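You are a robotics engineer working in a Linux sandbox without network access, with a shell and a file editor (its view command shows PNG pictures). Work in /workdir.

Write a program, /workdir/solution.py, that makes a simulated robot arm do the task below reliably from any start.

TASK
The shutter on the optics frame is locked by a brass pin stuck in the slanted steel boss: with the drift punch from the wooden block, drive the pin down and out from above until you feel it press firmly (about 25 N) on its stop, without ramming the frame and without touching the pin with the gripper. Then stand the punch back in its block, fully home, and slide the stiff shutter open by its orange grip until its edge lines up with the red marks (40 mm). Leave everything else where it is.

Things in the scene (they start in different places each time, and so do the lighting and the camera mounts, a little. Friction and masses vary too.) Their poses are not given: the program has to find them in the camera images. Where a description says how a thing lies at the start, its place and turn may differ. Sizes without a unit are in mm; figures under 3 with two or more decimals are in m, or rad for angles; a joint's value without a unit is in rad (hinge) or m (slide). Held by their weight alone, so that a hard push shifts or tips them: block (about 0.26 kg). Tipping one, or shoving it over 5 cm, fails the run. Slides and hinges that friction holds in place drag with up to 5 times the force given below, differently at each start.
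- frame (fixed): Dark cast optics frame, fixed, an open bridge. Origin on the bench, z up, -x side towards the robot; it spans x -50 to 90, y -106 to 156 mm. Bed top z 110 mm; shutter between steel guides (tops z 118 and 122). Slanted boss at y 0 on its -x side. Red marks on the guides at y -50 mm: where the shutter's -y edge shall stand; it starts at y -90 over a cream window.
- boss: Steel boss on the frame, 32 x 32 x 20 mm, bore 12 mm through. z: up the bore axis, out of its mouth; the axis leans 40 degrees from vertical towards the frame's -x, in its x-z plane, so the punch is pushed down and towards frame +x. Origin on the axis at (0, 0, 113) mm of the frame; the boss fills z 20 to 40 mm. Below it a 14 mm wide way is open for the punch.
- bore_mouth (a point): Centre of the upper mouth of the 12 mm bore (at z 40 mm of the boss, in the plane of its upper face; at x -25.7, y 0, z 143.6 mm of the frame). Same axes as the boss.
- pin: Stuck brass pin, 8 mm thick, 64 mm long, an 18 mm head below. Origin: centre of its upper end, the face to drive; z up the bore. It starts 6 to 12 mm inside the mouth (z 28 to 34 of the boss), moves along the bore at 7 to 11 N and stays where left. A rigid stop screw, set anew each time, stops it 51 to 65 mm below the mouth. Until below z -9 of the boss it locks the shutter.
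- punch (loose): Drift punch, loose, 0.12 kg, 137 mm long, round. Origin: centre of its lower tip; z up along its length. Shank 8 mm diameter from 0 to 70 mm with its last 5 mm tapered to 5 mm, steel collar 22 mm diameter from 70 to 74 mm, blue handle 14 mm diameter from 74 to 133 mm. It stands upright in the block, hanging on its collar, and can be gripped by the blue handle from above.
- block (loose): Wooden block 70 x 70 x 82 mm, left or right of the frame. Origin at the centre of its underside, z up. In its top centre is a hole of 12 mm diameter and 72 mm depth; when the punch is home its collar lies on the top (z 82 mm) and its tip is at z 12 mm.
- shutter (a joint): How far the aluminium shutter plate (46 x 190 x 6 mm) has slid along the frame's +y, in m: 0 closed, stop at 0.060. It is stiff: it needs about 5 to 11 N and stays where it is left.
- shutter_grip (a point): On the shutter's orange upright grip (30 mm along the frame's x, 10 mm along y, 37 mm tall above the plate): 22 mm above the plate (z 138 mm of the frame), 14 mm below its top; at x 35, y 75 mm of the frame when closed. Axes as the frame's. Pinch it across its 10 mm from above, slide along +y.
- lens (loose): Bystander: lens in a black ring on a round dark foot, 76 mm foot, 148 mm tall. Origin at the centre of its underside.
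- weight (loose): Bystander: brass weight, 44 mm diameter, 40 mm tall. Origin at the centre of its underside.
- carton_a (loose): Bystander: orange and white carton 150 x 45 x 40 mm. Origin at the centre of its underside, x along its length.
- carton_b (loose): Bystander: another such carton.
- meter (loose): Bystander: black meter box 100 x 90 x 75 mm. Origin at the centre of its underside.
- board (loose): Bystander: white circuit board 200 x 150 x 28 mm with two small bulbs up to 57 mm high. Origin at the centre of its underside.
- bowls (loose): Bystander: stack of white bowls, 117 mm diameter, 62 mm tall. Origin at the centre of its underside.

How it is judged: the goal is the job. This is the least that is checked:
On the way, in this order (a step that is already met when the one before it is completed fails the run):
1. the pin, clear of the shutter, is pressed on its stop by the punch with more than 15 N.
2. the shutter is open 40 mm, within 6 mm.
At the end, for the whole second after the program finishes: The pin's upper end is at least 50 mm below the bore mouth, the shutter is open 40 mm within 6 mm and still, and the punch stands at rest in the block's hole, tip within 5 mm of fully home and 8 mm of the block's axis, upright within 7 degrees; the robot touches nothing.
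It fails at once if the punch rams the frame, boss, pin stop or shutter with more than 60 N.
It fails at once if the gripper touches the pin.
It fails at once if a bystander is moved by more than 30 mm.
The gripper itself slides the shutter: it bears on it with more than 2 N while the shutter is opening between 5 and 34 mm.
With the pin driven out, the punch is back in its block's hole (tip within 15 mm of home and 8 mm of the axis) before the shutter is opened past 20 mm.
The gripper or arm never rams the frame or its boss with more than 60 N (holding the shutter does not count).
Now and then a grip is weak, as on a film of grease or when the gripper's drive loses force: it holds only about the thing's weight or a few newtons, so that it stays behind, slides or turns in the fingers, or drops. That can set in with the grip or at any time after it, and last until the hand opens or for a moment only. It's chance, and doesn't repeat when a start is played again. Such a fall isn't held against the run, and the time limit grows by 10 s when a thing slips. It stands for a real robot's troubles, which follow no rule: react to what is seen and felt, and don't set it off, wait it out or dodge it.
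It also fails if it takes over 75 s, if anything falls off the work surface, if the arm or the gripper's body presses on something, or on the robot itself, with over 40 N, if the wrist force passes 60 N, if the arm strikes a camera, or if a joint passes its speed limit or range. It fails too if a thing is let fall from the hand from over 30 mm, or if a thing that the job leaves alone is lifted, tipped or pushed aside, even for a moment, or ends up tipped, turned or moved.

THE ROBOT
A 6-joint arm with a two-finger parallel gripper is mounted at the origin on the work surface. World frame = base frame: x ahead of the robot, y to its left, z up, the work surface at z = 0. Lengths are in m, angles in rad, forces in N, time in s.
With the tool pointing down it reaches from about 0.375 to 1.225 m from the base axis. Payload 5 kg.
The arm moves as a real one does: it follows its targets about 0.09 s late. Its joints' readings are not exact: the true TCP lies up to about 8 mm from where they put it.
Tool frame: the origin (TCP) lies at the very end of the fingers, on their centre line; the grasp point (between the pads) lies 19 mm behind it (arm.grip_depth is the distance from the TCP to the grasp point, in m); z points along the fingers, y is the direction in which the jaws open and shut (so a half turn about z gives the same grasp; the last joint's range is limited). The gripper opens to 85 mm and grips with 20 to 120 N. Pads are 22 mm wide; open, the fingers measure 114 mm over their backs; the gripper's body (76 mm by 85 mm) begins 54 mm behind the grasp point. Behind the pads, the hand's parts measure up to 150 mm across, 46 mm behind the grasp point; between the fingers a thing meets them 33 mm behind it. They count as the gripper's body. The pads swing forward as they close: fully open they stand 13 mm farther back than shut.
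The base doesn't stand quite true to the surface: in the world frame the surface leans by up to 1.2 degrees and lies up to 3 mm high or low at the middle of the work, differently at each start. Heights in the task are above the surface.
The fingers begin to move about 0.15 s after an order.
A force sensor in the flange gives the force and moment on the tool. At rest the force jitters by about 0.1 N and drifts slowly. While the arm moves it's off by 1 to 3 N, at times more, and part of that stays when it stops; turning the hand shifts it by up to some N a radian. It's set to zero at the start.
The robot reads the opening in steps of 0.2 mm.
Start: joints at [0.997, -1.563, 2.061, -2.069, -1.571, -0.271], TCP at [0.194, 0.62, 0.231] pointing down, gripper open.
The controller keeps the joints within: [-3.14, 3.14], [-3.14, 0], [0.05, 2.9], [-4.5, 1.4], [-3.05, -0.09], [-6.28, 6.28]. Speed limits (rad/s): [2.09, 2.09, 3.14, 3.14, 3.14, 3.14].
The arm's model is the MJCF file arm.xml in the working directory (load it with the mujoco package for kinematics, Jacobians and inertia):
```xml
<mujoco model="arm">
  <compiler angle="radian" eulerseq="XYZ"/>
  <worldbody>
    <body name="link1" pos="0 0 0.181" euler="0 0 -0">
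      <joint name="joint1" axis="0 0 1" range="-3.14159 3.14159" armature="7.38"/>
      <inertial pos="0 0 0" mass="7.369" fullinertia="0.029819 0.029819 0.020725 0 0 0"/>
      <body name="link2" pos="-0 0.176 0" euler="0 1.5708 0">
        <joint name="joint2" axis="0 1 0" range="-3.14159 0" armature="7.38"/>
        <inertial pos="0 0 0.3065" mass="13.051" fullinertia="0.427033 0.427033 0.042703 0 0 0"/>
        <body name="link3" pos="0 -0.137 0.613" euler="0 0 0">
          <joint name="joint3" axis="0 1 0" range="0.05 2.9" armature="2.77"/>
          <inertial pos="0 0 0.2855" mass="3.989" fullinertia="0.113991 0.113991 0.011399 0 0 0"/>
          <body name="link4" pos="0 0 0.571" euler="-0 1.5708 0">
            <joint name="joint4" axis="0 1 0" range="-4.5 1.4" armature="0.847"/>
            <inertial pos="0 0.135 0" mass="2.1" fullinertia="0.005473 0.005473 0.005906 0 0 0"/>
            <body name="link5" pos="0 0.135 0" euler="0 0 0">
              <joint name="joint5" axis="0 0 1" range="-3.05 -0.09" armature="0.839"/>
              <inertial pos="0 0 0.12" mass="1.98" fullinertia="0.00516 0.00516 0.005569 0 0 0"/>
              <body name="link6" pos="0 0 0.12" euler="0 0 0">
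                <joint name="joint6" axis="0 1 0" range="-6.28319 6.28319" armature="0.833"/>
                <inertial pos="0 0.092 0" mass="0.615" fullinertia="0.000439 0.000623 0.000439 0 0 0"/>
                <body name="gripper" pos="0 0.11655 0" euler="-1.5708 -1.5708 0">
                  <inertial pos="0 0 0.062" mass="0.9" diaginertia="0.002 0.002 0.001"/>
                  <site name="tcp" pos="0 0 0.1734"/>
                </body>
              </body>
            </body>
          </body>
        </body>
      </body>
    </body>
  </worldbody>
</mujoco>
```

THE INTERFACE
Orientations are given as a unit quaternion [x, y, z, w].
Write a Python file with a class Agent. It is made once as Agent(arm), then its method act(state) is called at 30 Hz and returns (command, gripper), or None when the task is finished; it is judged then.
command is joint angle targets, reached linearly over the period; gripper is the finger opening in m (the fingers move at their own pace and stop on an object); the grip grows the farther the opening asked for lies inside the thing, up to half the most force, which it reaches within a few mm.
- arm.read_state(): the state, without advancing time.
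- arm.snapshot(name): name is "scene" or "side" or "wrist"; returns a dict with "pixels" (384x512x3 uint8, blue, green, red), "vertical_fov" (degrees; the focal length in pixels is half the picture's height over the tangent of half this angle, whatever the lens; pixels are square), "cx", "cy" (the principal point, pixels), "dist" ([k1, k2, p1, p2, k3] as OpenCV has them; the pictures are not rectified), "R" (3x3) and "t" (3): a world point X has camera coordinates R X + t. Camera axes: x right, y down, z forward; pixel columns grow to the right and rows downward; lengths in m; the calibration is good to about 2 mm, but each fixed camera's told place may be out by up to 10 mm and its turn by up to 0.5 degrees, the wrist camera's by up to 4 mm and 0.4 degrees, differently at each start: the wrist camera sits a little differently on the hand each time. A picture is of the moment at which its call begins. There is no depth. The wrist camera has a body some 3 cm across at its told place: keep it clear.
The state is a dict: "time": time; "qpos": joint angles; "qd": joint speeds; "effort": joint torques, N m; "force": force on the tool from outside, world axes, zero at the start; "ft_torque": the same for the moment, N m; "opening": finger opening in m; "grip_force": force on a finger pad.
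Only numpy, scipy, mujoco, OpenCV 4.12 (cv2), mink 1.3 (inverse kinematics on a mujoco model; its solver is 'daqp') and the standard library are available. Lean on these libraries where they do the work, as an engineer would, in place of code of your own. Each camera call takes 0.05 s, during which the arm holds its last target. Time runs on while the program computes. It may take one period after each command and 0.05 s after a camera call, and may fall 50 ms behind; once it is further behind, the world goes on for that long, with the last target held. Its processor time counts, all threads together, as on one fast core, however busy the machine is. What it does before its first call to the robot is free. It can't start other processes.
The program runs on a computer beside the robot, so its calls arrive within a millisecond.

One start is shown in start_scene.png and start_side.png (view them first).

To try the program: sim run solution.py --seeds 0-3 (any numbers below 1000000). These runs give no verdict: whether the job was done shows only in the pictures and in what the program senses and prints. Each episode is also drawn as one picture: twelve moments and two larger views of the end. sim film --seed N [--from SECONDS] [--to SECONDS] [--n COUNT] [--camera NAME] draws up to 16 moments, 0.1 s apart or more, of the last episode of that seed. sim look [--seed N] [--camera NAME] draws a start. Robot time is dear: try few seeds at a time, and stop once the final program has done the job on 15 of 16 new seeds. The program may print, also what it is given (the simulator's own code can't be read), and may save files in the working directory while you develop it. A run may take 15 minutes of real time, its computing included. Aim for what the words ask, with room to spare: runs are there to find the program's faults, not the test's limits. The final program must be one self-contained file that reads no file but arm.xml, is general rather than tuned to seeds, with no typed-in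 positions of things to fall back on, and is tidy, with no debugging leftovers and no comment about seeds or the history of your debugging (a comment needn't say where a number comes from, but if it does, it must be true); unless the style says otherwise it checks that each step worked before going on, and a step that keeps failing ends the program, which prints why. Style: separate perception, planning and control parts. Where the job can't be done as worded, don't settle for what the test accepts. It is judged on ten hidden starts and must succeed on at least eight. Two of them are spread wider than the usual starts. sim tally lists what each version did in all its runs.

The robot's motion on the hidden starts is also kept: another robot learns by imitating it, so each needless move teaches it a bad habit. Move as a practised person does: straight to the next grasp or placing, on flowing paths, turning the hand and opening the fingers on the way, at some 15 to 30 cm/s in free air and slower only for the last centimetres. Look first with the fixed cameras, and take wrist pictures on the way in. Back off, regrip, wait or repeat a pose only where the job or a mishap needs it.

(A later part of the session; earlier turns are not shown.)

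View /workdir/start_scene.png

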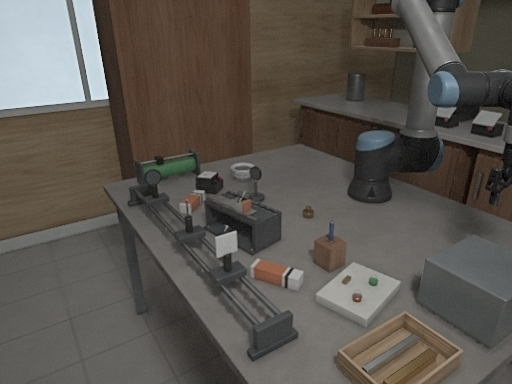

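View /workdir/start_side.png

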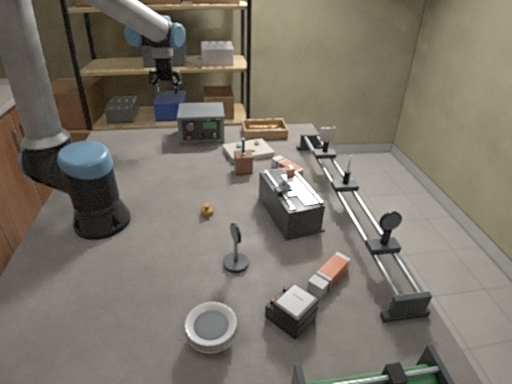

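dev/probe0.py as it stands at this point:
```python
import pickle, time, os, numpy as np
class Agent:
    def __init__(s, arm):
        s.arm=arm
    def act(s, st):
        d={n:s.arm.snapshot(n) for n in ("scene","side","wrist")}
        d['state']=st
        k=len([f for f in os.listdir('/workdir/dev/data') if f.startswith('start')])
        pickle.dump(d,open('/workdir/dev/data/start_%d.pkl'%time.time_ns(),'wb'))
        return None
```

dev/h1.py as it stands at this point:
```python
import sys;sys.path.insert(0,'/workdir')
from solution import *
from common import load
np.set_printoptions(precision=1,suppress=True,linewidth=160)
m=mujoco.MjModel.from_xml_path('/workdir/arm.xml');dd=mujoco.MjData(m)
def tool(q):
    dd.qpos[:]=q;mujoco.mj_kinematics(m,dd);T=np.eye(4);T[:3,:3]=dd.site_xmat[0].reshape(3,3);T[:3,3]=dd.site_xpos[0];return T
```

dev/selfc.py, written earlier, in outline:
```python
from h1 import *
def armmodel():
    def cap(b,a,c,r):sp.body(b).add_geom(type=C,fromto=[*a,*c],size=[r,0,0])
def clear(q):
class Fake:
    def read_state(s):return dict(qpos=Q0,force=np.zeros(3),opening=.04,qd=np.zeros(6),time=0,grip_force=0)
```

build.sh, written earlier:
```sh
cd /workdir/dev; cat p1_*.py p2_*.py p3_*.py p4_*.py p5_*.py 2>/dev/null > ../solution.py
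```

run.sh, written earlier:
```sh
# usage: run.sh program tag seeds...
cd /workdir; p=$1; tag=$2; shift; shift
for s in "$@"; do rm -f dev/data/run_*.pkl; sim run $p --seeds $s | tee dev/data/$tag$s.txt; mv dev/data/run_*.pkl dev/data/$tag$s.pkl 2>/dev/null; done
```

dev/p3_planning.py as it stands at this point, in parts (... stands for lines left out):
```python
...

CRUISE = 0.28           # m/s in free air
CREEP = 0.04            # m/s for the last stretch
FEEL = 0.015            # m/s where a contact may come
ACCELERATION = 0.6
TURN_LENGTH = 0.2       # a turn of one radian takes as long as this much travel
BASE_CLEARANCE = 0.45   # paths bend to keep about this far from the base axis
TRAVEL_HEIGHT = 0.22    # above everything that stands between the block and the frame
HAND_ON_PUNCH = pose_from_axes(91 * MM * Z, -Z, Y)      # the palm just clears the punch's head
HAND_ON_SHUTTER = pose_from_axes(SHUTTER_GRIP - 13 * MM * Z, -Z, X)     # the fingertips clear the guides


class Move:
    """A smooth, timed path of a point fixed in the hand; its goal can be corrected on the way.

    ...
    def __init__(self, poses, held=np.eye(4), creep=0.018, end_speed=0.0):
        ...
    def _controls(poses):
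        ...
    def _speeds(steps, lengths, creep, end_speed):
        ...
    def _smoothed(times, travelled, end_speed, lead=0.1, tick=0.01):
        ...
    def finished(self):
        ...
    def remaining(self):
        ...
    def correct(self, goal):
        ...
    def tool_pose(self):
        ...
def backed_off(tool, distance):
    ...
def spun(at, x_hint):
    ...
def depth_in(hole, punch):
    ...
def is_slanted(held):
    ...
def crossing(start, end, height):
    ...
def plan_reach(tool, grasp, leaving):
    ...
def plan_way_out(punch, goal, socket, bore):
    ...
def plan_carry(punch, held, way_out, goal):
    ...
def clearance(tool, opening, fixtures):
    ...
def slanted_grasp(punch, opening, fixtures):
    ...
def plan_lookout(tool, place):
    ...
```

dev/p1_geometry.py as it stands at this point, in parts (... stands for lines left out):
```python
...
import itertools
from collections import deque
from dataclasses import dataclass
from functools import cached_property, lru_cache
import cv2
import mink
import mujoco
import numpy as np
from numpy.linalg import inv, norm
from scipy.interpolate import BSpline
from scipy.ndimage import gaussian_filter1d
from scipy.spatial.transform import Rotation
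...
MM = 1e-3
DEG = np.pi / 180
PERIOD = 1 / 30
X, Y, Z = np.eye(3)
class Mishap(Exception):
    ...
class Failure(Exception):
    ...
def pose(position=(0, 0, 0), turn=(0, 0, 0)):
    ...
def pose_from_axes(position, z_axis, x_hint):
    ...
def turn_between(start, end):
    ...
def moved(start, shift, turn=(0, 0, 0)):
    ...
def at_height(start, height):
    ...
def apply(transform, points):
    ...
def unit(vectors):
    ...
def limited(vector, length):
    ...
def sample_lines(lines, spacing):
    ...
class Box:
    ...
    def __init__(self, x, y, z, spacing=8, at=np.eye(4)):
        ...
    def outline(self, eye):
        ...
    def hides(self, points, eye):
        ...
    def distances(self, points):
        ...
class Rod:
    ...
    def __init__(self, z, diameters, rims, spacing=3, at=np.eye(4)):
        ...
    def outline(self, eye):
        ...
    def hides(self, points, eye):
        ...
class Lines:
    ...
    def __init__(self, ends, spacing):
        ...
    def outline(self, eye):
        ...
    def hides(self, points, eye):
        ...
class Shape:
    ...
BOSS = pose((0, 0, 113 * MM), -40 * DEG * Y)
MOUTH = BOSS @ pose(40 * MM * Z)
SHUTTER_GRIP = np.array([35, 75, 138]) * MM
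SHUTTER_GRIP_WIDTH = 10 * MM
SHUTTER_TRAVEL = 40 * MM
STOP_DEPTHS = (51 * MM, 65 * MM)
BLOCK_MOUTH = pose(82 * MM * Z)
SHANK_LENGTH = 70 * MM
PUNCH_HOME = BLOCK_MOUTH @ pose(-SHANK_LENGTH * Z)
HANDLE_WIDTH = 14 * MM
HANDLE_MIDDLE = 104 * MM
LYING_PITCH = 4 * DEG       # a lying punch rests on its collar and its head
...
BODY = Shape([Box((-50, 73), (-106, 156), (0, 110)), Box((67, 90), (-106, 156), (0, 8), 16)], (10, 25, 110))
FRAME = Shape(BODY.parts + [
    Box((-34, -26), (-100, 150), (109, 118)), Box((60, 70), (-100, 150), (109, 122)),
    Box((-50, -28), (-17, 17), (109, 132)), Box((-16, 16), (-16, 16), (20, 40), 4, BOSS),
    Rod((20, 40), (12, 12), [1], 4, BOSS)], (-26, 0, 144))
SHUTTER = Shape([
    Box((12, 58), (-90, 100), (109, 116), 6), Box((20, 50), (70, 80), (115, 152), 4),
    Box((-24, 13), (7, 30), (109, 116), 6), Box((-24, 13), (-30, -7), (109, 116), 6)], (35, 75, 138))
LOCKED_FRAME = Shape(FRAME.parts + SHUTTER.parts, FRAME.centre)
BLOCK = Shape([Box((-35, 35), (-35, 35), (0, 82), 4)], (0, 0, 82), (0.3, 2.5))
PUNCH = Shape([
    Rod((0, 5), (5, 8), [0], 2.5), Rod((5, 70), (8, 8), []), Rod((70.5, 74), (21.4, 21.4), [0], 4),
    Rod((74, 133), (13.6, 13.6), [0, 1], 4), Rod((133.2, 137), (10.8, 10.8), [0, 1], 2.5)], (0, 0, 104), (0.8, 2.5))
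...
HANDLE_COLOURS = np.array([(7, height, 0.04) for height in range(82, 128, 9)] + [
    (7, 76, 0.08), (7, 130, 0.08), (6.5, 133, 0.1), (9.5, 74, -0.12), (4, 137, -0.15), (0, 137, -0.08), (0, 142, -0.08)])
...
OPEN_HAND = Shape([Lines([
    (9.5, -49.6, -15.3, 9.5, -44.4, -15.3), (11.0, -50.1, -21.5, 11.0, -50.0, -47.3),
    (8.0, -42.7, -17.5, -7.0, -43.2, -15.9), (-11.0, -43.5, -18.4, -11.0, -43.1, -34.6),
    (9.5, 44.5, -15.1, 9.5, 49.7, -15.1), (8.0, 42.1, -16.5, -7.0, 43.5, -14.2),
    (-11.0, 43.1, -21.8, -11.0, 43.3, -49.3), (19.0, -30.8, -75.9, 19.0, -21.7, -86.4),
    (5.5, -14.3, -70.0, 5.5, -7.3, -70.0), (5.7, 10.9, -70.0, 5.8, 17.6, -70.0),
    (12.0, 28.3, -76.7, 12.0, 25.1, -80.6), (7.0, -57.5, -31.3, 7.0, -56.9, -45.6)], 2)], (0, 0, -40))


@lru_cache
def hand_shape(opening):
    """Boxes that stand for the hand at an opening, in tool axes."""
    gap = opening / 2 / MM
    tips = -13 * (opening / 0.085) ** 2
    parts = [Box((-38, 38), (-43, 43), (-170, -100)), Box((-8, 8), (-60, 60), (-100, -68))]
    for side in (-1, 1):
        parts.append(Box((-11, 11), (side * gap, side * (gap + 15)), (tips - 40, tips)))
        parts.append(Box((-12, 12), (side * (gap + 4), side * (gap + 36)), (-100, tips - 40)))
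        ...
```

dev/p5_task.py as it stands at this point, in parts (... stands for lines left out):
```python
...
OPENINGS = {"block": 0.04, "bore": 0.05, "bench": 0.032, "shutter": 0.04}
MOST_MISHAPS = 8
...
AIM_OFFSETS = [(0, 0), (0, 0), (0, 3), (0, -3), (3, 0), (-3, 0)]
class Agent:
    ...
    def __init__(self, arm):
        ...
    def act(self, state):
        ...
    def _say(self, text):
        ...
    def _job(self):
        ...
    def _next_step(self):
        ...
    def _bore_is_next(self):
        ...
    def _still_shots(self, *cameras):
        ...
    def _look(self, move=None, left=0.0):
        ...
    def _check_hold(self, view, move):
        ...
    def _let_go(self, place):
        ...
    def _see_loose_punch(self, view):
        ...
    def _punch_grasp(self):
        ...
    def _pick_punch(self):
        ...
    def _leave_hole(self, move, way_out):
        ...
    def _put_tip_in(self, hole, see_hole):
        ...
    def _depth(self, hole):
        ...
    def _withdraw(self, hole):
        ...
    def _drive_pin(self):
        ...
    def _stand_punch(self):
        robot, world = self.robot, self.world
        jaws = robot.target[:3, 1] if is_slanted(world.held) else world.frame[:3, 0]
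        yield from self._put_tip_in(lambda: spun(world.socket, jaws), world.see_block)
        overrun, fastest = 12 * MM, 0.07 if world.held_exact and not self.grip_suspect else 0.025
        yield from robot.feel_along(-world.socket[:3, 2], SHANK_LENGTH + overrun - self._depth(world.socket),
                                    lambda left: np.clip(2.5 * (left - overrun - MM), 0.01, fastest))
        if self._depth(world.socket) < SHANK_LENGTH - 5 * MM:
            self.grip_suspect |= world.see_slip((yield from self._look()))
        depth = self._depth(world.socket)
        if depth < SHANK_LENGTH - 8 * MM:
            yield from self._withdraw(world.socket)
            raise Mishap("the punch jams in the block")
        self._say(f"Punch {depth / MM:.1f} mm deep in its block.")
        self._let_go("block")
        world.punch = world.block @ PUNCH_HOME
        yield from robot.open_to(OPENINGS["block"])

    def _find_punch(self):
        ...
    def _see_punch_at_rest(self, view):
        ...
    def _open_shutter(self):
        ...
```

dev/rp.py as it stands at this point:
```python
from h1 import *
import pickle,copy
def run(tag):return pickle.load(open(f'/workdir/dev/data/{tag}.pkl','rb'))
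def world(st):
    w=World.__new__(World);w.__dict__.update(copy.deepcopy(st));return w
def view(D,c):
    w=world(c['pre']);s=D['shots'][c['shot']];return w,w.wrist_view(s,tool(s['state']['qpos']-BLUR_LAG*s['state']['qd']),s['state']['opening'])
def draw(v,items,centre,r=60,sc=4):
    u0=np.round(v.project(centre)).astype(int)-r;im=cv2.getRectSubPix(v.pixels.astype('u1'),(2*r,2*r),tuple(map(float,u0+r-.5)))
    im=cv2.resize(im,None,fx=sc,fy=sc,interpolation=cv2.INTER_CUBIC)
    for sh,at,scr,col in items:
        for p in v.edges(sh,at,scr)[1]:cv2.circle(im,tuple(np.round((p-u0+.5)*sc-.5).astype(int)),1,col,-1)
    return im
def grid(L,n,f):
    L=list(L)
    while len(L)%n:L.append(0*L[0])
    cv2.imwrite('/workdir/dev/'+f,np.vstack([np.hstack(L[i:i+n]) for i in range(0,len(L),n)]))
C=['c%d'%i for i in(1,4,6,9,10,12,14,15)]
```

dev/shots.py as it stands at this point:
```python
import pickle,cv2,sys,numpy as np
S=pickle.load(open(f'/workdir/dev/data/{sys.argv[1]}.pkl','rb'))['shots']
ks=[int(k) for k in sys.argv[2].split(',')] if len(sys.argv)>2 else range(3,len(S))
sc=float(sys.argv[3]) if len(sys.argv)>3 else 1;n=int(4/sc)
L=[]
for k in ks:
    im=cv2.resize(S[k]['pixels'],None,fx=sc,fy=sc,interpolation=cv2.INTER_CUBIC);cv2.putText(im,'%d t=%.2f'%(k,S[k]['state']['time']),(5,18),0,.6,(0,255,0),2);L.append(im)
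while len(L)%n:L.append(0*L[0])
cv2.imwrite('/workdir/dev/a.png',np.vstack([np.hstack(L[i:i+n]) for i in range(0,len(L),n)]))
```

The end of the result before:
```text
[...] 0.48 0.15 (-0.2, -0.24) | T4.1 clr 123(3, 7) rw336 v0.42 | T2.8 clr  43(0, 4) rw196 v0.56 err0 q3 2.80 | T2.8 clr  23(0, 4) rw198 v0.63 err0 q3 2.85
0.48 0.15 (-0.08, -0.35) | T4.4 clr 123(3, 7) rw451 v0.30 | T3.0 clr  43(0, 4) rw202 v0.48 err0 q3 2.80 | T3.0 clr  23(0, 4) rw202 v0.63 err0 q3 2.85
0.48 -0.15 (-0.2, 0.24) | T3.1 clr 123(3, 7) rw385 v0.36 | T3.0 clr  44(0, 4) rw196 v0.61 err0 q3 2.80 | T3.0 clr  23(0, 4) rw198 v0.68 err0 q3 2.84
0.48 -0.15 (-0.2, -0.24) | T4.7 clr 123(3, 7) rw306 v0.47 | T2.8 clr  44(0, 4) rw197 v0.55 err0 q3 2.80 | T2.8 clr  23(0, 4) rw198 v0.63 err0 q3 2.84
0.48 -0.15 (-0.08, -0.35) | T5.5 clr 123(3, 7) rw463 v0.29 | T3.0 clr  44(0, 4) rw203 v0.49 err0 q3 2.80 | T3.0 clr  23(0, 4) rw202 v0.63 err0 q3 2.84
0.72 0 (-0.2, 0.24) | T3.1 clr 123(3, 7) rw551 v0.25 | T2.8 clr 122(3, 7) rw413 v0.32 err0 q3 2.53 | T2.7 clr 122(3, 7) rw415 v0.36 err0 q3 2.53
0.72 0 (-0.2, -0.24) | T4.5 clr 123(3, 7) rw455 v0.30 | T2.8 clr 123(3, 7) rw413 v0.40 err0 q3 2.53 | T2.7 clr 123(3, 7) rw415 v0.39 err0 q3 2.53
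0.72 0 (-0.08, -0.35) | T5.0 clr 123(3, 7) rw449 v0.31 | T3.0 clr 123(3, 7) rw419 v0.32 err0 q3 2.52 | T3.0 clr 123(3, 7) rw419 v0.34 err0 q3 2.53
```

```bash
cd /workdir; sim run dev/probe0.py --seeds 16-63 | tail -1; cd dev/data; i=16; for f in $(ls start_*.pkl | sort); do mv $f s$i.pkl; i=$((i+1)); done; cd ..; cat > t14.py <<'E'
from h1 import *
E=[];R=[];O=[]
for i in range(64):
    d=load(i);M=inv(tool(d['state']['qpos']))@camera_pose(d['wrist'])
    M2,q=calibrate_mount(d['wrist'],M);E.append(np.r_[(M2-M)[:3,3]/MM,norm((M2-M)[:3,3])/MM,q*10])
    vs=[View(d[c],camera_pose(d[c])) for c in('scene','side')];S=Survey(vs);F,sf=S.frame();B,sb=S.block()
    rw=norm(apply(F@MOUTH,[0,0,.386])[:2])
    R.append(np.r_[F[:2,3]/MM,np.arctan2(F[1,0],F[0,0])/DEG,sf*100,B[:2,3]/MM,sb*1e5,apply(inv(F),B[:3,3])[:2]/MM,rw/MM])
    im=d['scene']['pixels'].copy();v=vs[0]
    for p in np.vstack([v.edges(BODY,F)[1],v.project(apply(B,[[0,0,z] for z in np.linspace(.08,.15,8)]))]):cv2.circle(im,tuple(np.round(p).astype(int)),0,(0,255,0),-1)
    O.append(im[140:290,170:420])
E=np.array(E);R=np.array(R)
print('mount',E.mean(0),E.std(0),E.min(0),E.max(0));print(R.min(0),R.max(0),sep='\n');print(np.sort(R[:,0]),np.sort(R[:,-1]),np.sort(abs(R[:,-2])),np.sort(R[:,-3]))
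cv2.imwrite('a.png',np.vstack([np.hstack(O[i*8:i*8+8]) for i in range(8)]))
E
python t14.py
```

View /workdir/dev/a.png

```text
48 run
mount [ 0.1  0.7 -1.2  3.   9.4] [1.9 1.5 1.8 1.1 0.3] [-3.3 -2.2 -4.8  0.2  8.6] [ 3.3  3.8  1.9  5.3 10. ]
[ 482.2 -171.6  -18.    33.9  345.  -455.    47.3 -260.1 -362.7  238.4]
[687.5 138.7  15.   56.5 550.  400.  171.9 -38.8 405.8 470.9]
[482.2 484.2 488.8 503.5 508.3 510.6 511.5 516.8 517.8 525.  534.3 540.9 541.9 542.  543.7 544.3 550.2 552.6 556.1 558.8 559.2 561.6 563.1 563.2 567.8 570.3
 573.3 573.9 574.7 577.9 585.6 585.9 586.4 588.6 589.  589.8 590.9 591.  592.8 595.  597.5 601.  604.5 609.5 610.  610.6 613.2 614.8 616.3 620.9 621.9 627.
 628.  636.2 649.8 658.1 658.2 660.  660.6 663.1 675.8 676.1 681.8 687.5] [238.4 242.4 246.6 246.8 249.6 253.5 256.3 256.8 258.1 277.9 278.7 280.1 280.4 281.2 282.1 286.5 289.7 294.7 295.5 299.8 300.9 301.4 303.4 306.7 309.4 315.9
 318.1 319.8 321.3 325.3 327.4 330.4 330.4 332.8 333.8 337.3 338.  341.6 341.6 342.3 345.5 351.4 353.9 355.7 358.1 370.8 372.2 373.3 375.8 379.4 382.7 385.8
 388.  388.1 392.8 393.5 393.7 400.3 408.1 414.2 414.4 418.9 437.8 470.9] [191.2 223.8 237.9 240.6 243.2 243.3 248.9 250.4 250.6 251.2 253.4 260.7 265.8 265.8 266.2 267.8 270.2 270.8 273.8 274.1 275.3 275.7 275.8 280.2 286.4 287.
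 290.7 292.3 293.2 295.  302.  304.1 307.1 309.1 310.9 311.4 313.6 315.5 317.4 320.5 320.6 320.7 326.  333.3 334.5 335.5 337.2 338.2 339.9 340.4 347.1 348.1
 348.9 354.  356.3 361.8 362.7 365.  366.1 381.9 383.3 392.9 394.3 405.8] [-260.1 -255.5 -247.7 -240.3 -236.7 -233.4 -230.3 -229.3 -221.  -216.7 -216.1 -211.3 -211.  -209.3 -207.5 -198.6 -193.6 -185.7 -180.4 -178.3 -177.9 -174.5
 -168.7 -164.8 -162.2 -160.1 -159.8 -158.4 -157.9 -157.  -155.  -154.1 -153.7 -150.6 -149.  -126.5 -123.1 -122.  -120.  -116.3 -116.2 -115.  -113.7 -113.1
  -99.   -95.4  -95.3  -93.4  -90.4  -87.3  -86.7  -84.5  -83.1  -82.7  -82.2  -76.6  -76.3  -73.8  -72.2  -71.1  -66.8  -64.3  -40.8  -38.8]
```

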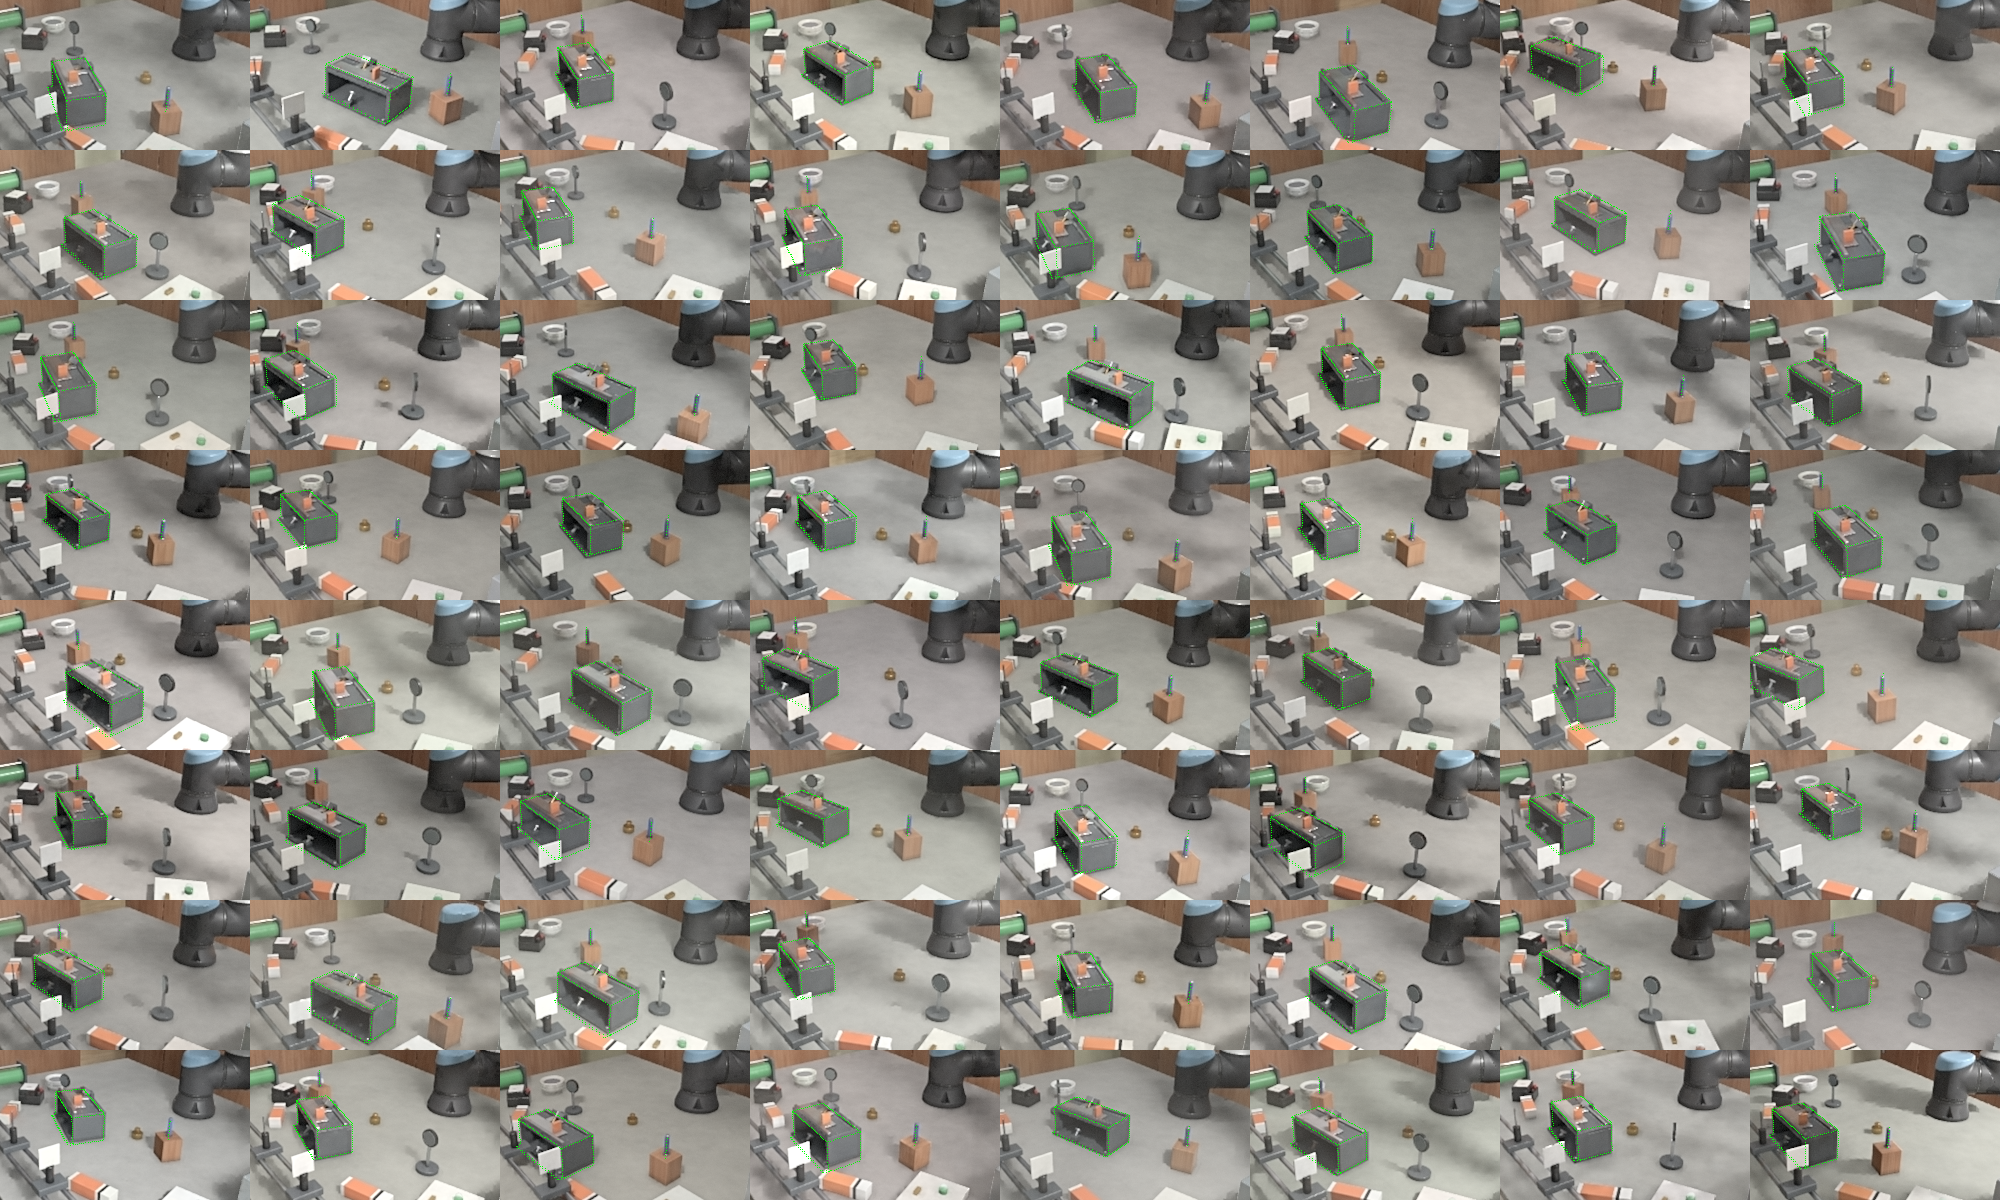

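```bash
cd /workdir/dev; cat > t15.py <<'E'
from selfc import *
import os;os.chdir('/workdir')
for tilt,azs in((0,(0,)),(25,(0,60,-60,120,-120)),(45,(0,45,-45,90,-90,135,-135,180))):
  for az in azs:
    out=[]
    for R in(.2,.25,.3,.35,.4,.45,.5,.55):
        worst=1
        for yaw in((0,90,180,-90) if tilt==0 else(0,)):
            r=Robot(Fake());u=pose(turn=(az+yaw)*DEG*Z)[:3,0];z=-np.cos(tilt*DEG)*Z+np.sin(tilt*DEG)*u;T=pose_from_axes((R,0,.01),z,u)
            for P in(pose_from_axes((.5,0,.25),-Z,Y),pose_from_axes((.5,0,.25),-Z,u),moved(T,.2*X),T):
                m=Move([r.target,P]);m._times=m._times/3
                for _ in r.follow(m):pass
            q=r._commanded.q;worst=min(worst,clear(q)[0]-10*norm((r._tool_at(q)-T)[:3,3]))
        out.append('%3.0f:%4.0f'%(norm(apply(T,[0,0,-.29])[:2])/MM,max(worst,-.099)/MM))
    print(tilt,az,' '.join(out))
E
python t15.py
```

```text
0 0 200: -99 250: -93 300:  20 350:  66 400: 107 450: 107 500: 108 550: 109
25 0  77: -99 127: -99 177: -99 227: -99 277: -99 327:  15 377:  71 427: 127
25 60 175: -99 217: -99 261: -20 308:  27 355:  67 403: 108 451: 150 500: 152
25 -60 175: -99 217: -99 261: -99 308:  -8 355:  45 403:  97 451:  97 500:  97
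25 120 282: -13 329:  42 377:  97 425: 134 473: 136 522: 137 571: 138 620: 139
25 -120 282: -12 329:  43 377:  83 425:  82 473:  81 522:  80 571:  80 620:  80
45 0   5: -99  45: -99  95: -99 145: -99 195: -99 245: -99 295:   8 345:  67
45 45 155: -99 179: -99 212: -99 251: -99 293: -16 338:  28 383:  69 430: 117
45 -45 155: -99 179: -99 212: -99 251: -99 293:  -2 338:  52 383:  85 430:  85
45 90 286: -34 323:  13 363:  66 406: 123 449: 154 495: 156 540: 159 587: 160
45 -90 286: -99 323:   6 363:  49 406:  63 449:  63 495:  63 540:  63 587:  63
45 135 374:  73 421: 119 468: 127 516: 131 564: 133 612: 135 661: 137 710: 139
45 -135 374:  45 421:  45 468:  45 516:  45 564:  46 612:  46 661:  46 710:  46
45 180 405:  73 455:  78 505:  82 555:  86 605:  88 655:  91 705:  93 755:  94
```

```bash
cd /workdir/dev; sed -n '/^def backed_off/,$p' p3_planning.py; cat p5_task.py | sed -n 1,135p; cat logged.py
```

```text
def backed_off(tool, distance):
    return tool @ pose(-distance * Z)


def spun(at, x_hint):
    """A pose spun about its z axis until its x axis lies nearest to the hint."""
    return pose_from_axes(at[:3, 3], at[:3, 2], x_hint)


def depth_in(hole, punch):
    """How deep the punch's tip is in a hole (negative above it); None if it is off the hole's axis."""
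    tip = apply(inv(hole), punch[:3, 3])
    aligned = norm(tip[:2]) < 10 * MM and hole[:3, 2] @ punch[:3, 2] > np.cos(20 * DEG)
    return -tip[2] if aligned else None


def is_slanted(held):
    return -held[2, 2] < np.cos(20 * DEG)


def crossing(start, end, height):
    """The pose between two others that draws a path up to a height and round the robot's base."""
    middle = moved(start, (end - start)[:3, 3] / 2, turn_between(start, end) / 2)
    wanted = min(BASE_CLEARANCE, norm(start[:2, 3]), norm(end[:2, 3]))
    outwards = unit(middle[:3, 3] * (1, 1, 0)) * 2 * max(wanted - norm(middle[:2, 3]), 0)
    return moved(middle, outwards + max(height - middle[2, 3], 0) * Z)


def plan_reach(tool, grasp, leaving):
    """The empty hand's way to a grasp: out along the fingers if `leaving` a thing, over, and in."""
    offset = apply(inv(grasp), tool[:3, 3])
    if norm(offset[:2]) < 0.02 and -0.12 < offset[2] < 0.02 and norm(turn_between(tool, grasp)) < 25 * DEG:
        return Move([tool, backed_off(grasp, max(-offset[2], 0) * 0.7), grasp])
    out = [tool] + [backed_off(tool, distance) for distance in (0.06, 0.12) if leaving]
    into = [backed_off(grasp, distance) for distance in (0.14, 0.06, 0)]
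    return Move([*out, crossing(out[-1], into[0], TRAVEL_HEIGHT), *into])


def plan_way_out(punch, goal, socket, bore):
    """The straight stretch that frees the punch from where it is, on its way to the hole `goal`."""
    for hole, beyond in ((socket, 0.08), (bore, 0.07)):
        depth = depth_in(hole, punch)
        if depth is not None and depth > -0.03:
            return hole[:3, 2] * (depth + beyond) if norm((hole - goal)[:3, 3]) > 0.05 else np.zeros(3)
    lying = punch[2, 2] < 0.5
    return Z * max(TRAVEL_HEIGHT - punch[2, 3], 0.1) if lying else np.zeros(3)


def plan_carry(punch, held, way_out, goal):
    """The held punch's way: straight along the vector `way_out`, over, and in along the goal's axis."""
    tip = apply(inv(goal), punch[:3, 3])
    if not way_out.any() and norm(tip) < 0.12 and tip[2] > -0.015:
        over = goal @ pose((max(tip[2], 0) * 0.5 + norm(tip[:2]) * 0.5 + 0.01) * Z)
        return Move([punch, over, over, goal], held, end_speed=FEEL)
    out = [moved(punch, share * way_out) for share in ((0, 0.3, 0.7, 1) if way_out.any() else (0,))]
    into = [goal @ pose(height * Z) for height in (0.075, 0.03, 0)]
    return Move([*out, crossing(out[-1], into[0], TRAVEL_HEIGHT - 0.02), *into], held, end_speed=FEEL)


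def clearance(tool, opening, fixtures):
    """Least distance from the hand and its camera to the frame and the block."""
    hand = hand_shape(opening).parts + [Box((60, 98), (-42, -4), (-162, -125)), Box((-45, 45), (-45, 45), (-300, -170))]
    points = apply(tool, np.vstack([part.edges[:, :3] for part in hand]))
    return min(part.distances(apply(inv(at), points)).min()
               for shape, at in fixtures for part in shape.parts if isinstance(part, Box))


def slanted_grasp(punch, opening, fixtures):
    """A grasp of a lying punch with the pads' lower corners, slanted so that it can be stood upright.

    Returns the punch's pose, spun so that its x axis is the level jaw axis, and the tool's pose.
    """
    punch = spun(punch, np.cross(Z, punch[:3, 2]))
    for slant, place in itertools.product((45, 55, 65), (108, 120, 94)):
        corner = pose(np.array([0, -7, place]) * MM, -slant * DEG * X) @ pose_from_axes((0, 0, 0), -Z, Y)
        grasp = punch @ corner @ pose(11 * MM * X)
        if min(clearance(backed_off(grasp, back), opening, fixtures) for back in (0, 0.04, 0.08)) > 0:
            return punch, grasp
    raise Failure("the fallen punch lies where the hand cannot get at it")


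def plan_lookout(tool, place):
    """The empty hand's way up to where its camera looks straight down on a place."""
    reach = np.clip(norm(place[:2]), 0.4, 0.9)
    over = pose_from_axes(np.r_[unit(place[:2]) * reach, 0.28], -Z, tool[:3, 0])
    return Move([tool, backed_off(tool, 0.08), over], creep=0)


# ======================================================================================
# Task
# ======================================================================================

OPENINGS = {"block": 0.04, "bore": 0.05, "bench": 0.032, "shutter": 0.04}
MOST_MISHAPS = 8
# Where to aim, in mm across the hole, each time the punch has landed beside it.
AIM_OFFSETS = [(0, 0), (0, 0), (0, 3), (0, -3), (3, 0), (-3, 0)]


class Agent:
    """Chooses the next step from what has been achieved, and checks each step before going on."""

    def __init__(self, arm):
        self.robot = Robot(arm)
        self.world = None
        self.pin_driven = False
        self.shutter_open = False
        self.punch_place = "block"      # or "bore", "bench", "hand", "unknown"
        self.grip_suspect = False       # the punch has slipped since the fingers closed
        self.leaving = False            # the open fingers are still round something
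        self.mishaps = 0
        self._script = self._job()

    def act(self, state):
        self.robot.sense(state)
        return next(self._script, None)

    def _say(self, text):
        print(f"{self.robot.state['time']:5.1f} s  {text}")

    def _job(self):
        try:
            self.world = World(self.robot.tool, self._still_shots("wrist", "scene", "side"))
            while not self.shutter_open:
                try:
                    yield from self._next_step()
                except Mishap as mishap:
                    self.mishaps += 1
                    if self.mishaps > MOST_MISHAPS:
                        raise Failure(f"too many mishaps, the last: {mishap}") from mishap
                    self._say(f"Mishap: {mishap}.")
                    if self.punch_place == "hand" and self.robot.lost_grip:
                        self._let_go("unknown")
            self._say("Done.")
        except Failure as failure:
            self._say(f"Giving up: {failure}.")

    def _next_step(self):
        if self.punch_place == "unknown":
            return self._find_punch()
        if self.punch_place == "block" and self.pin_driven:
            return self._open_shutter()
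        if self.punch_place != "hand":
            return self._pick_punch()
        return self._drive_pin() if self._bore_is_next() else self._stand_punch()

    def _bore_is_next(self):
        """A punch held badly goes to a hole to be gripped anew: the nearer one if it only slipped."""
        world = self.world
        if is_slanted(world.held):
            return False
        if self.grip_suspect:
            tip = (self.robot.tool @ world.held)[:3, 3]
            return norm(tip - world.bore[:3, 3]) < norm(tip - world.socket[:3, 3])
        return not self.pin_driven

    # ---- looking

    def _still_shots(self, *cameras):
        return {camera: self.robot.arm.snapshot(camera) for camera in cameras}

    def _look(self, move=None, left=0.0):
        """A wrist view, taken when the given length of a move is left."""
        if move is not None:
            yield from self.robot.follow(move, left)
        return self.world.wrist_view(*(yield from self.robot.wrist_shot(move)))

    def _check_hold(self, view, move):
        if self.world.see_slip(view):
            self.grip_suspect = True
            yield from self.robot.brake(move)
            raise Mishap("the punch slipped in the fingers")

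    # ---- the punch

    def _let_go(self, place):
        self.world.punch, self.world.held = self.robot.tool @ self.world.held, None
        self.punch_place, self.grip_suspect, self.leaving = place, False, True

    def _see_loose_punch(self, view):
        world = self.world
        if self.punch_place == "block":
            seen = world.see_block(view)
            world.punch = world.block @ PUNCH_HOME
            return seen
        return world.see_punch_in_bore(view) if self.punch_place == "bore" else world.see_punch_lying(view)

    def _punch_grasp(self):
        world = self.world
        if self.punch_place == "bench":
            world.punch, tool = slanted_grasp(world.punch, self.robot.opening, world.fixtures)
            return moved(tool, 5 * MM * Z)
        world.punch = spun(world.punch, world.frame[:3, 0])
        return world.punch @ HAND_ON_PUNCH

    def _pick_punch(self):
        robot, world = self.robot, self.world
        robot.opening = OPENINGS[self.punch_place]
        move = plan_reach(robot.target, self._punch_grasp(), self.leaving)
        self.leaving = False
        looks = [left for left in (0.10, 0.012) if move.length > left + 0.02]
        seen = not looks
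        for left in looks:
            seen |= self._see_loose_punch((yield from self._look(move, left)))
            move.correct(self._punch_grasp())
        if not seen:
            yield from robot.brake(move)
            self.punch_place, self.leaving = "unknown", True
            raise Mishap("the punch is not seen where it was expected")
        yield from robot.follow(move)
        if self.punch_place == "bench":
            robot.zero_force()
            if (yield from robot.feel_along(-Z, 9 * MM, lambda left: FEEL / 2)):
                yield from robot.ease_off(-Z, 1.5 * MM)
        self.leaving = True
        if not (yield from robot.close_on(HANDLE_WIDTH)):
            self.punch_place = "unknown"
            raise Mishap("the fingers missed the punch")
        world.see_grasp((yield from self._look()), exact=self.mishaps == 0)
        self.punch_place = "hand"
        self._say("Punch gripped.")

    def _leave_hole(self, move, way_out):
        """Draw the punch out, making sure that it is well held before it leaves the hole's guidance."""
import sys,pickle,time,os
sys.path.insert(0,'/workdir')
import numpy as np, solution
np.set_printoptions(suppress=True,linewidth=200)
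class Arm:
    def __init__(s,arm):s.a=arm;s.shots=[];s.grip_depth=arm.grip_depth
    def read_state(s):return s.a.read_state()
    def snapshot(s,n):
        st=s.a.read_state();c=s.a.snapshot(n);s.shots.append(dict(c,name=n,state=st));return c
class Agent(solution.Agent):
    def __init__(s,arm):
        s._a=Arm(arm);ARM.append(s._a);wrap_all();s._l=[];super().__init__(s._a);s._f='/workdir/dev/data/run_%d.pkl'%time.time_ns()
    def act(s,st):
        t=time.process_time()
        try:o=super().act(st)
        except Exception:
            import traceback;traceback.print_exc(file=sys.stdout);o=None
        s._l.append(dict(st,cmd=o,cpu=time.process_time()-t,tool=s.robot.tool,target=s.robot.target))
        if o is None:pickle.dump(dict(shots=s._a.shots,log=s._l,calls=CALLS),open(s._f,'wb'))
        return o
_fit=solution.fit_pose
VERB=os.path.exists('/workdir/dev/verbose')
names={id(v):k for k,v in vars(solution).items() if isinstance(v,solution.Shape)}
def fit(view,shape,guess,*a,**k):
    r=_fit(view,shape,guess,*a,**k)
    if VERB:print('      fit',names[id(shape)],(np.linalg.inv(guess)@r[0])[:3,3].round(4)*1000,'q %.2f'%r[1])
    return r
solution.fit_pose=fit
import copy
CALLS=[]
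def _wrap(n):
    f=getattr(solution.World,n)
    def g(s,view,*a,**k):
        pre=copy.deepcopy(s.__dict__);r=f(s,view,*a,**k)
        CALLS.append(dict(name=n,shot=ARM[0].shots.__len__()-1,pre=pre,post=copy.deepcopy(s.__dict__),args=a,result=r));return r
    setattr(solution.World,n,g)
def wrap_all():
    for n in dir(solution.World):
        if n.startswith('see_'):_wrap(n)
ARM=[]
```

```bash
cd /workdir/dev; python - <<'E'
def sub(s,a,b):
    assert a in s,a
    return s.replace(a,b)
s=open('p3_planning.py').read()
s=sub(s,"TRAVEL_HEIGHT = ","HIGH_WRIST_RADIUS = 0.27    # the wrist keeps this far from the base axis where it can ...\nLOW_WRIST_RADIUS = 0.345    # ... and this far when it is down beside the shoulder\nTRAVEL_HEIGHT = ")
a=s.index('def is_slanted');b=s.index('def crossing')
s=s[:a]+'''def slant(held):
    """The angle between the held punch and the fingers."""
    return np.arccos(np.clip(-held[2, 2], -1, 1))


def wrist_radius(tool):
    return norm(backed_off(tool, 0.29)[:2, 3])


def unfolded(at, held=np.eye(4)):
    """A pose on the way, with the hand stood more upright if its wrist would come near the base."""
    tool = at @ inv(held)
    while wrist_radius(tool) < HIGH_WRIST_RADIUS and tool[2, 2] > -np.cos(3 * DEG):
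        at = moved(at, 0, DEG * unit(np.cross(tool[:3, 2], -Z)))
        tool = at @ inv(held)
    return at


'''+s[b:]
s=sub(s,'''    out = [tool] + [backed_off(tool, distance) for distance in (0.06, 0.12) if leaving]
    into = [backed_off(grasp, distance) for distance in (0.14, 0.06, 0)]
''','''    out = [tool, backed_off(tool, 0.06), unfolded(backed_off(tool, 0.12))] if leaving else [tool]
    into = [unfolded(backed_off(grasp, 0.14)), backed_off(grasp, 0.06), grasp]
''')
s=sub(s,'''    into = [goal @ pose(height * Z) for height in (0.075, 0.03, 0)]
''','''    out[-1] = unfolded(out[-1], held) if way_out.any() else punch
    into = [unfolded(goal @ pose(0.075 * Z), held), goal @ pose(0.025 * Z), goal]
''')
a=s.index('def clearance')
s=s[:a]+'''def plan_lookout(tool, place):
    """The empty hand's way up to where its camera looks straight down on a place."""
    reach = np.clip(norm(place[:2]), 0.42, 0.9)
    over = pose_from_axes(np.r_[unit(place[:2]) * reach, 0.28], -Z, tool[:3, 0])
    return Move([tool, at_height(tool, max(tool[2, 3], 0.28)), over], creep=0)


def clearance(points, fixtures):
    return min(part.distances(apply(inv(at), points)).min()
               for shape, at in fixtures for part in shape.parts if isinstance(part, Box))


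def hand_fits(tool, fixtures, margin=0.0):
    """Whether the hand can come in low to a pose, clear of the frame, the block and the shoulder."""
    parts = hand_shape(LYING_OPENING).parts + CAMERA_AND_WRIST
    points = np.vstack([part.edges[:, :3] for part in parts])
    least_radius = LOW_WRIST_RADIUS + margin - (0.035 if tool[2, 2] < -np.cos(10 * DEG) else 0)
    return all(wrist_radius(backed_off(tool, back)) > least_radius - 0.4 * back
               and clearance(apply(backed_off(tool, back), points), fixtures) > margin
               for back in (0, 0.05, 0.12))


def level_jaws(punch):
    """A lying punch's pose, spun so that its x axis, along which the jaws close, is level."""
    return spun(punch, np.cross(Z, punch[:3, 2]))


def lying_grasp(punch, fixtures, slants=(45, 60, 90), margin=0.0):
    """The hand's pose on a lying punch, in the punch's axes, or None if there is no room.

    Gripped at a slant, with the pads' lower corners, the punch can be stood upright afterwards.
    Gripped square, it can only be laid down in a better way.
    """
    for angle, place in itertools.product(slants, (110, 122, 100)):
        corner = pose(np.array([0, -7, place]) * MM, -angle * DEG * X) @ pose_from_axes((0, 0, 0), -Z, Y)
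        hand = corner @ pose(11 * MM * X)
        if hand_fits(level_jaws(punch) @ hand, fixtures, margin):
            return hand
    return None


def better_lie(punch, held, fixtures):
    """The least turn and shift of a lying punch after which it can be gripped at a slant, or None."""
    pivot = apply(punch, HANDLE_MIDDLE * Z)
    outwards = unit(pivot * (1, 1, 0))
    for turn, shift in itertools.product((30, -30, 60, -60, 90, -90, 120, -120, 150, -150, 180), (0, 0.04, -0.04)):
        lie = pose(pivot + shift * outwards, turn * DEG * Z) @ pose(-pivot) @ punch
        if (clearance(apply(lie, np.outer(np.linspace(0, 0.09, 10), Z)), fixtures) > 0.015
                and hand_fits(lie @ inv(held), fixtures) and lying_grasp(lie, fixtures, (45,), 0.012) is not None):
            return lie
    return None


def jaws_at_socket(socket, tool, held, frame):
    """The jaw axis with which to stand the punch: the frame's x, or for a slanted hand one that leaves room."""
    if slant(held) < 20 * DEG:
        return frame[:3, 0]
    for turn in sorted(range(-180, 180, 20), key=abs):
        jaws = apply(pose(turn=turn * DEG * Z), tool[:3, 1])
        if hand_fits(spun(socket, jaws) @ pose(-SHANK_LENGTH * Z) @ inv(held), [(FRAME, frame)], 0.03):
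            return jaws
    raise Failure("there is no room to stand the punch in its block")


'''
s=sub(s,"HAND_ON_PUNCH = ","LYING_OPENING = 0.032\nHAND_ON_PUNCH = ")
open('p3_planning.py','w').write(s)

s=open('p1_geometry.py').read()
s=sub(s,"\n\n@lru_cache","\nCAMERA_AND_WRIST = [Box((60, 98), (-42, -4), (-162, -125)), Box((-45, 45), (-45, 45), (-300, -170), 16)]\n\n\n@lru_cache")
open('p1_geometry.py','w').write(s)

s=open('p5_task.py').read()
s=sub(s,'"bench": 0.032','"bench": LYING_OPENING')
s=sub(s,"        return self._drive_pin() if","        if slant(self.world.held) > 75 * DEG:\n            return self._turn_punch()\n        return self._drive_pin() if")
s=sub(s,"if is_slanted(world.held):","if slant(world.held) > 20 * DEG:")
s=sub(s,"jaws = robot.target[:3, 1] if is_slanted(world.held) else world.frame[:3, 0]","jaws = jaws_at_socket(world.socket, robot.target, world.held, world.frame)")
a=s.index('    def _punch_grasp');b=s.index('        self.leaving = False\n        looks')
s=s[:a]+'''    def _punch_grasp(self, hand):
        world = self.world
        if self.punch_place == "bench":
            world.punch = level_jaws(world.punch)
            return moved(world.punch @ hand, 5 * MM * Z)
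        world.punch = spun(world.punch, world.frame[:3, 0])
        return world.punch @ hand

    def _touch_bench(self):
        self.robot.zero_force()
        if (yield from self.robot.feel_along(-Z, 9 * MM, lambda left: FEEL / 2)):
            yield from self.robot.ease_off(-Z, 1.5 * MM)

    def _pick_punch(self):
        robot, world = self.robot, self.world
        hand = lying_grasp(world.punch, world.fixtures) if self.punch_place == "bench" else HAND_ON_PUNCH
        if hand is None:
            raise Failure("the fallen punch lies where the hand cannot get at it")
        robot.opening = OPENINGS[self.punch_place]
        move = plan_reach(robot.target, self._punch_grasp(hand), self.leaving)
'''+s[b:]
s=sub(s,"move.correct(self._punch_grasp())","move.correct(self._punch_grasp(hand))")
s=sub(s,'''            robot.zero_force()
            if (yield from robot.feel_along(-Z, 9 * MM, lambda left: FEEL / 2)):
                yield from robot.ease_off(-Z, 1.5 * MM)
''','''            yield from self._touch_bench()
''')
s=sub(s,"    def _leave_hole(",'''    def _turn_punch(self):
        """Lay the punch down turned, so that there is room to grip it at a slant."""
        robot, world = self.robot, self.world
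        lie = better_lie(world.punch, world.held, world.fixtures)
        if lie is None:
            raise Failure("there is no room to turn the fallen punch")
        start, end = robot.target, moved(lie @ inv(world.held), 5 * MM * Z)
        yield from robot.follow(Move([start, moved(start, 0.07 * Z), moved(end, 0.07 * Z), end]))
        yield from self._touch_bench()
        self._let_go("bench")
        yield from robot.open_to(OPENINGS["bench"])

    def _leave_hole(''')
open('p5_task.py','w').write(s)

s=open('logged.py').read()
s=sub(s,"        if o is None:pickle.dump(dict(shots=s._a.shots,log=s._l,calls=CALLS),open(s._f,'wb'))\n","""        pickle.dump((s._a.shots[s._n[0]:],s._l[-1:],CALLS[s._n[1]:]),s._h);s._h.flush();s._n=(len(s._a.shots),len(CALLS))
""").replace("%time.time_ns()","%time.time_ns();s._h=open(s._f,'wb');s._n=(0,0)")
open('logged.py','w').write(s)
s=open('rp.py').read()
s=sub(s,"def run(tag):return pickle.load(open(f'/workdir/dev/data/{tag}.pkl','rb'))","""def run(tag):
    h=open(f'/workdir/dev/data/{tag}.pkl','rb');x=pickle.load(h)
    if isinstance(x,dict):return x
    D=dict(shots=[],log=[],calls=[])
    while True:
        for k,v in zip(D,x):D[k]+=v
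        try:x=pickle.load(h)
        except Exception:return D""")
open('rp.py','w').write(s)
for f in('shots.py','plot.py'):
    s=open(f).read().replace("pickle.load(open(f'/workdir/dev/data/{sys.argv[1]}.pkl','rb'))","__import__('rp').run(sys.argv[1])");open(f,'w').write(s)
E
sh build.sh; python selfc.py | awk 'NR%3==1' | cut -c1-22,55-; sh run.sh dev/inject.py i 3
```

```text
0.58 0 (-0.2, 0.24) |  T2.7 clr  88(1, 5) rw284 v0.45 err0 q3 2.73 | T2.7 clr  85(1, 5) rw282 v0.56 err0 q3 2.73
0.54 0 (-0.2, 0.24) |  T2.7 clr  60(0, 4) rw258 v0.47 err0 q3 2.78 | T2.7 clr  52(1, 5) rw259 v0.60 err0 q3 2.79
0.52 0 (-0.2, 0.24) |  T2.8 clr  49(0, 4) rw240 v0.49 err0 q3 2.79 | T2.7 clr  36(1, 5) rw243 v0.60 err0 q3 2.82
0.5 0 (-0.2, 0.24) | TT2.8 clr  43(0, 4) rw221 v0.54 err0 q3 2.80 | T2.7 clr  21(0, 4) rw226 v0.61 err0 q3 2.85
0.48 0 (-0.2, 0.24) |  T2.8 clr  47(0, 4) rw202 v0.58 err0 q3 2.79 | T2.7 clr   7(0, 4) rw208 v0.61 err0 q3 2.87
0.46 0 (-0.2, 0.24) |  T2.9 clr  21(1, 8) rw183 v0.60 err0 q3 2.76 | T2.8 clr  -1(0, 4) rw190 v0.72 err0 q3 2.88
0.48 0.15 (-0.2, 0.24)3 | T2.8 clr  43(0, 4) rw224 v0.54 err0 q3 2.80 | T2.7 clr  23(0, 4) rw228 v0.61 err0 q3 2.85
0.48 -0.15 (-0.2, 0.2436 | T2.8 clr  44(0, 4) rw224 v0.53 err0 q3 2.80 | T2.7 clr  23(0, 4) rw228 v0.60 err0 q3 2.84
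0.72 0 (-0.2, 0.24) |  T2.8 clr 122(3, 7) rw414 v0.33 err0 q3 2.52 | T2.7 clr 122(3, 7) rw415 v0.36 err0 q3 2.53
seed 3: ran (8.89 s, 0.12 s of it while the program computed)
  peaks (forces smoothed over 0.04 s; joint_speed as a share of its limit): {'wrist_N': 3.6, 'joint_speed': 0.56}
  printed:
      3.5 s  Punch gripped.
      5.7 s  Mishap: the fingers closed on nothing.
      7.5 s  Punch found: bench.
      7.5 s  Giving up: the fallen punch lies where the hand cannot get at it.
seed 3 drawn, picture: /workdir/pics/film_88_3.png
1 run
```

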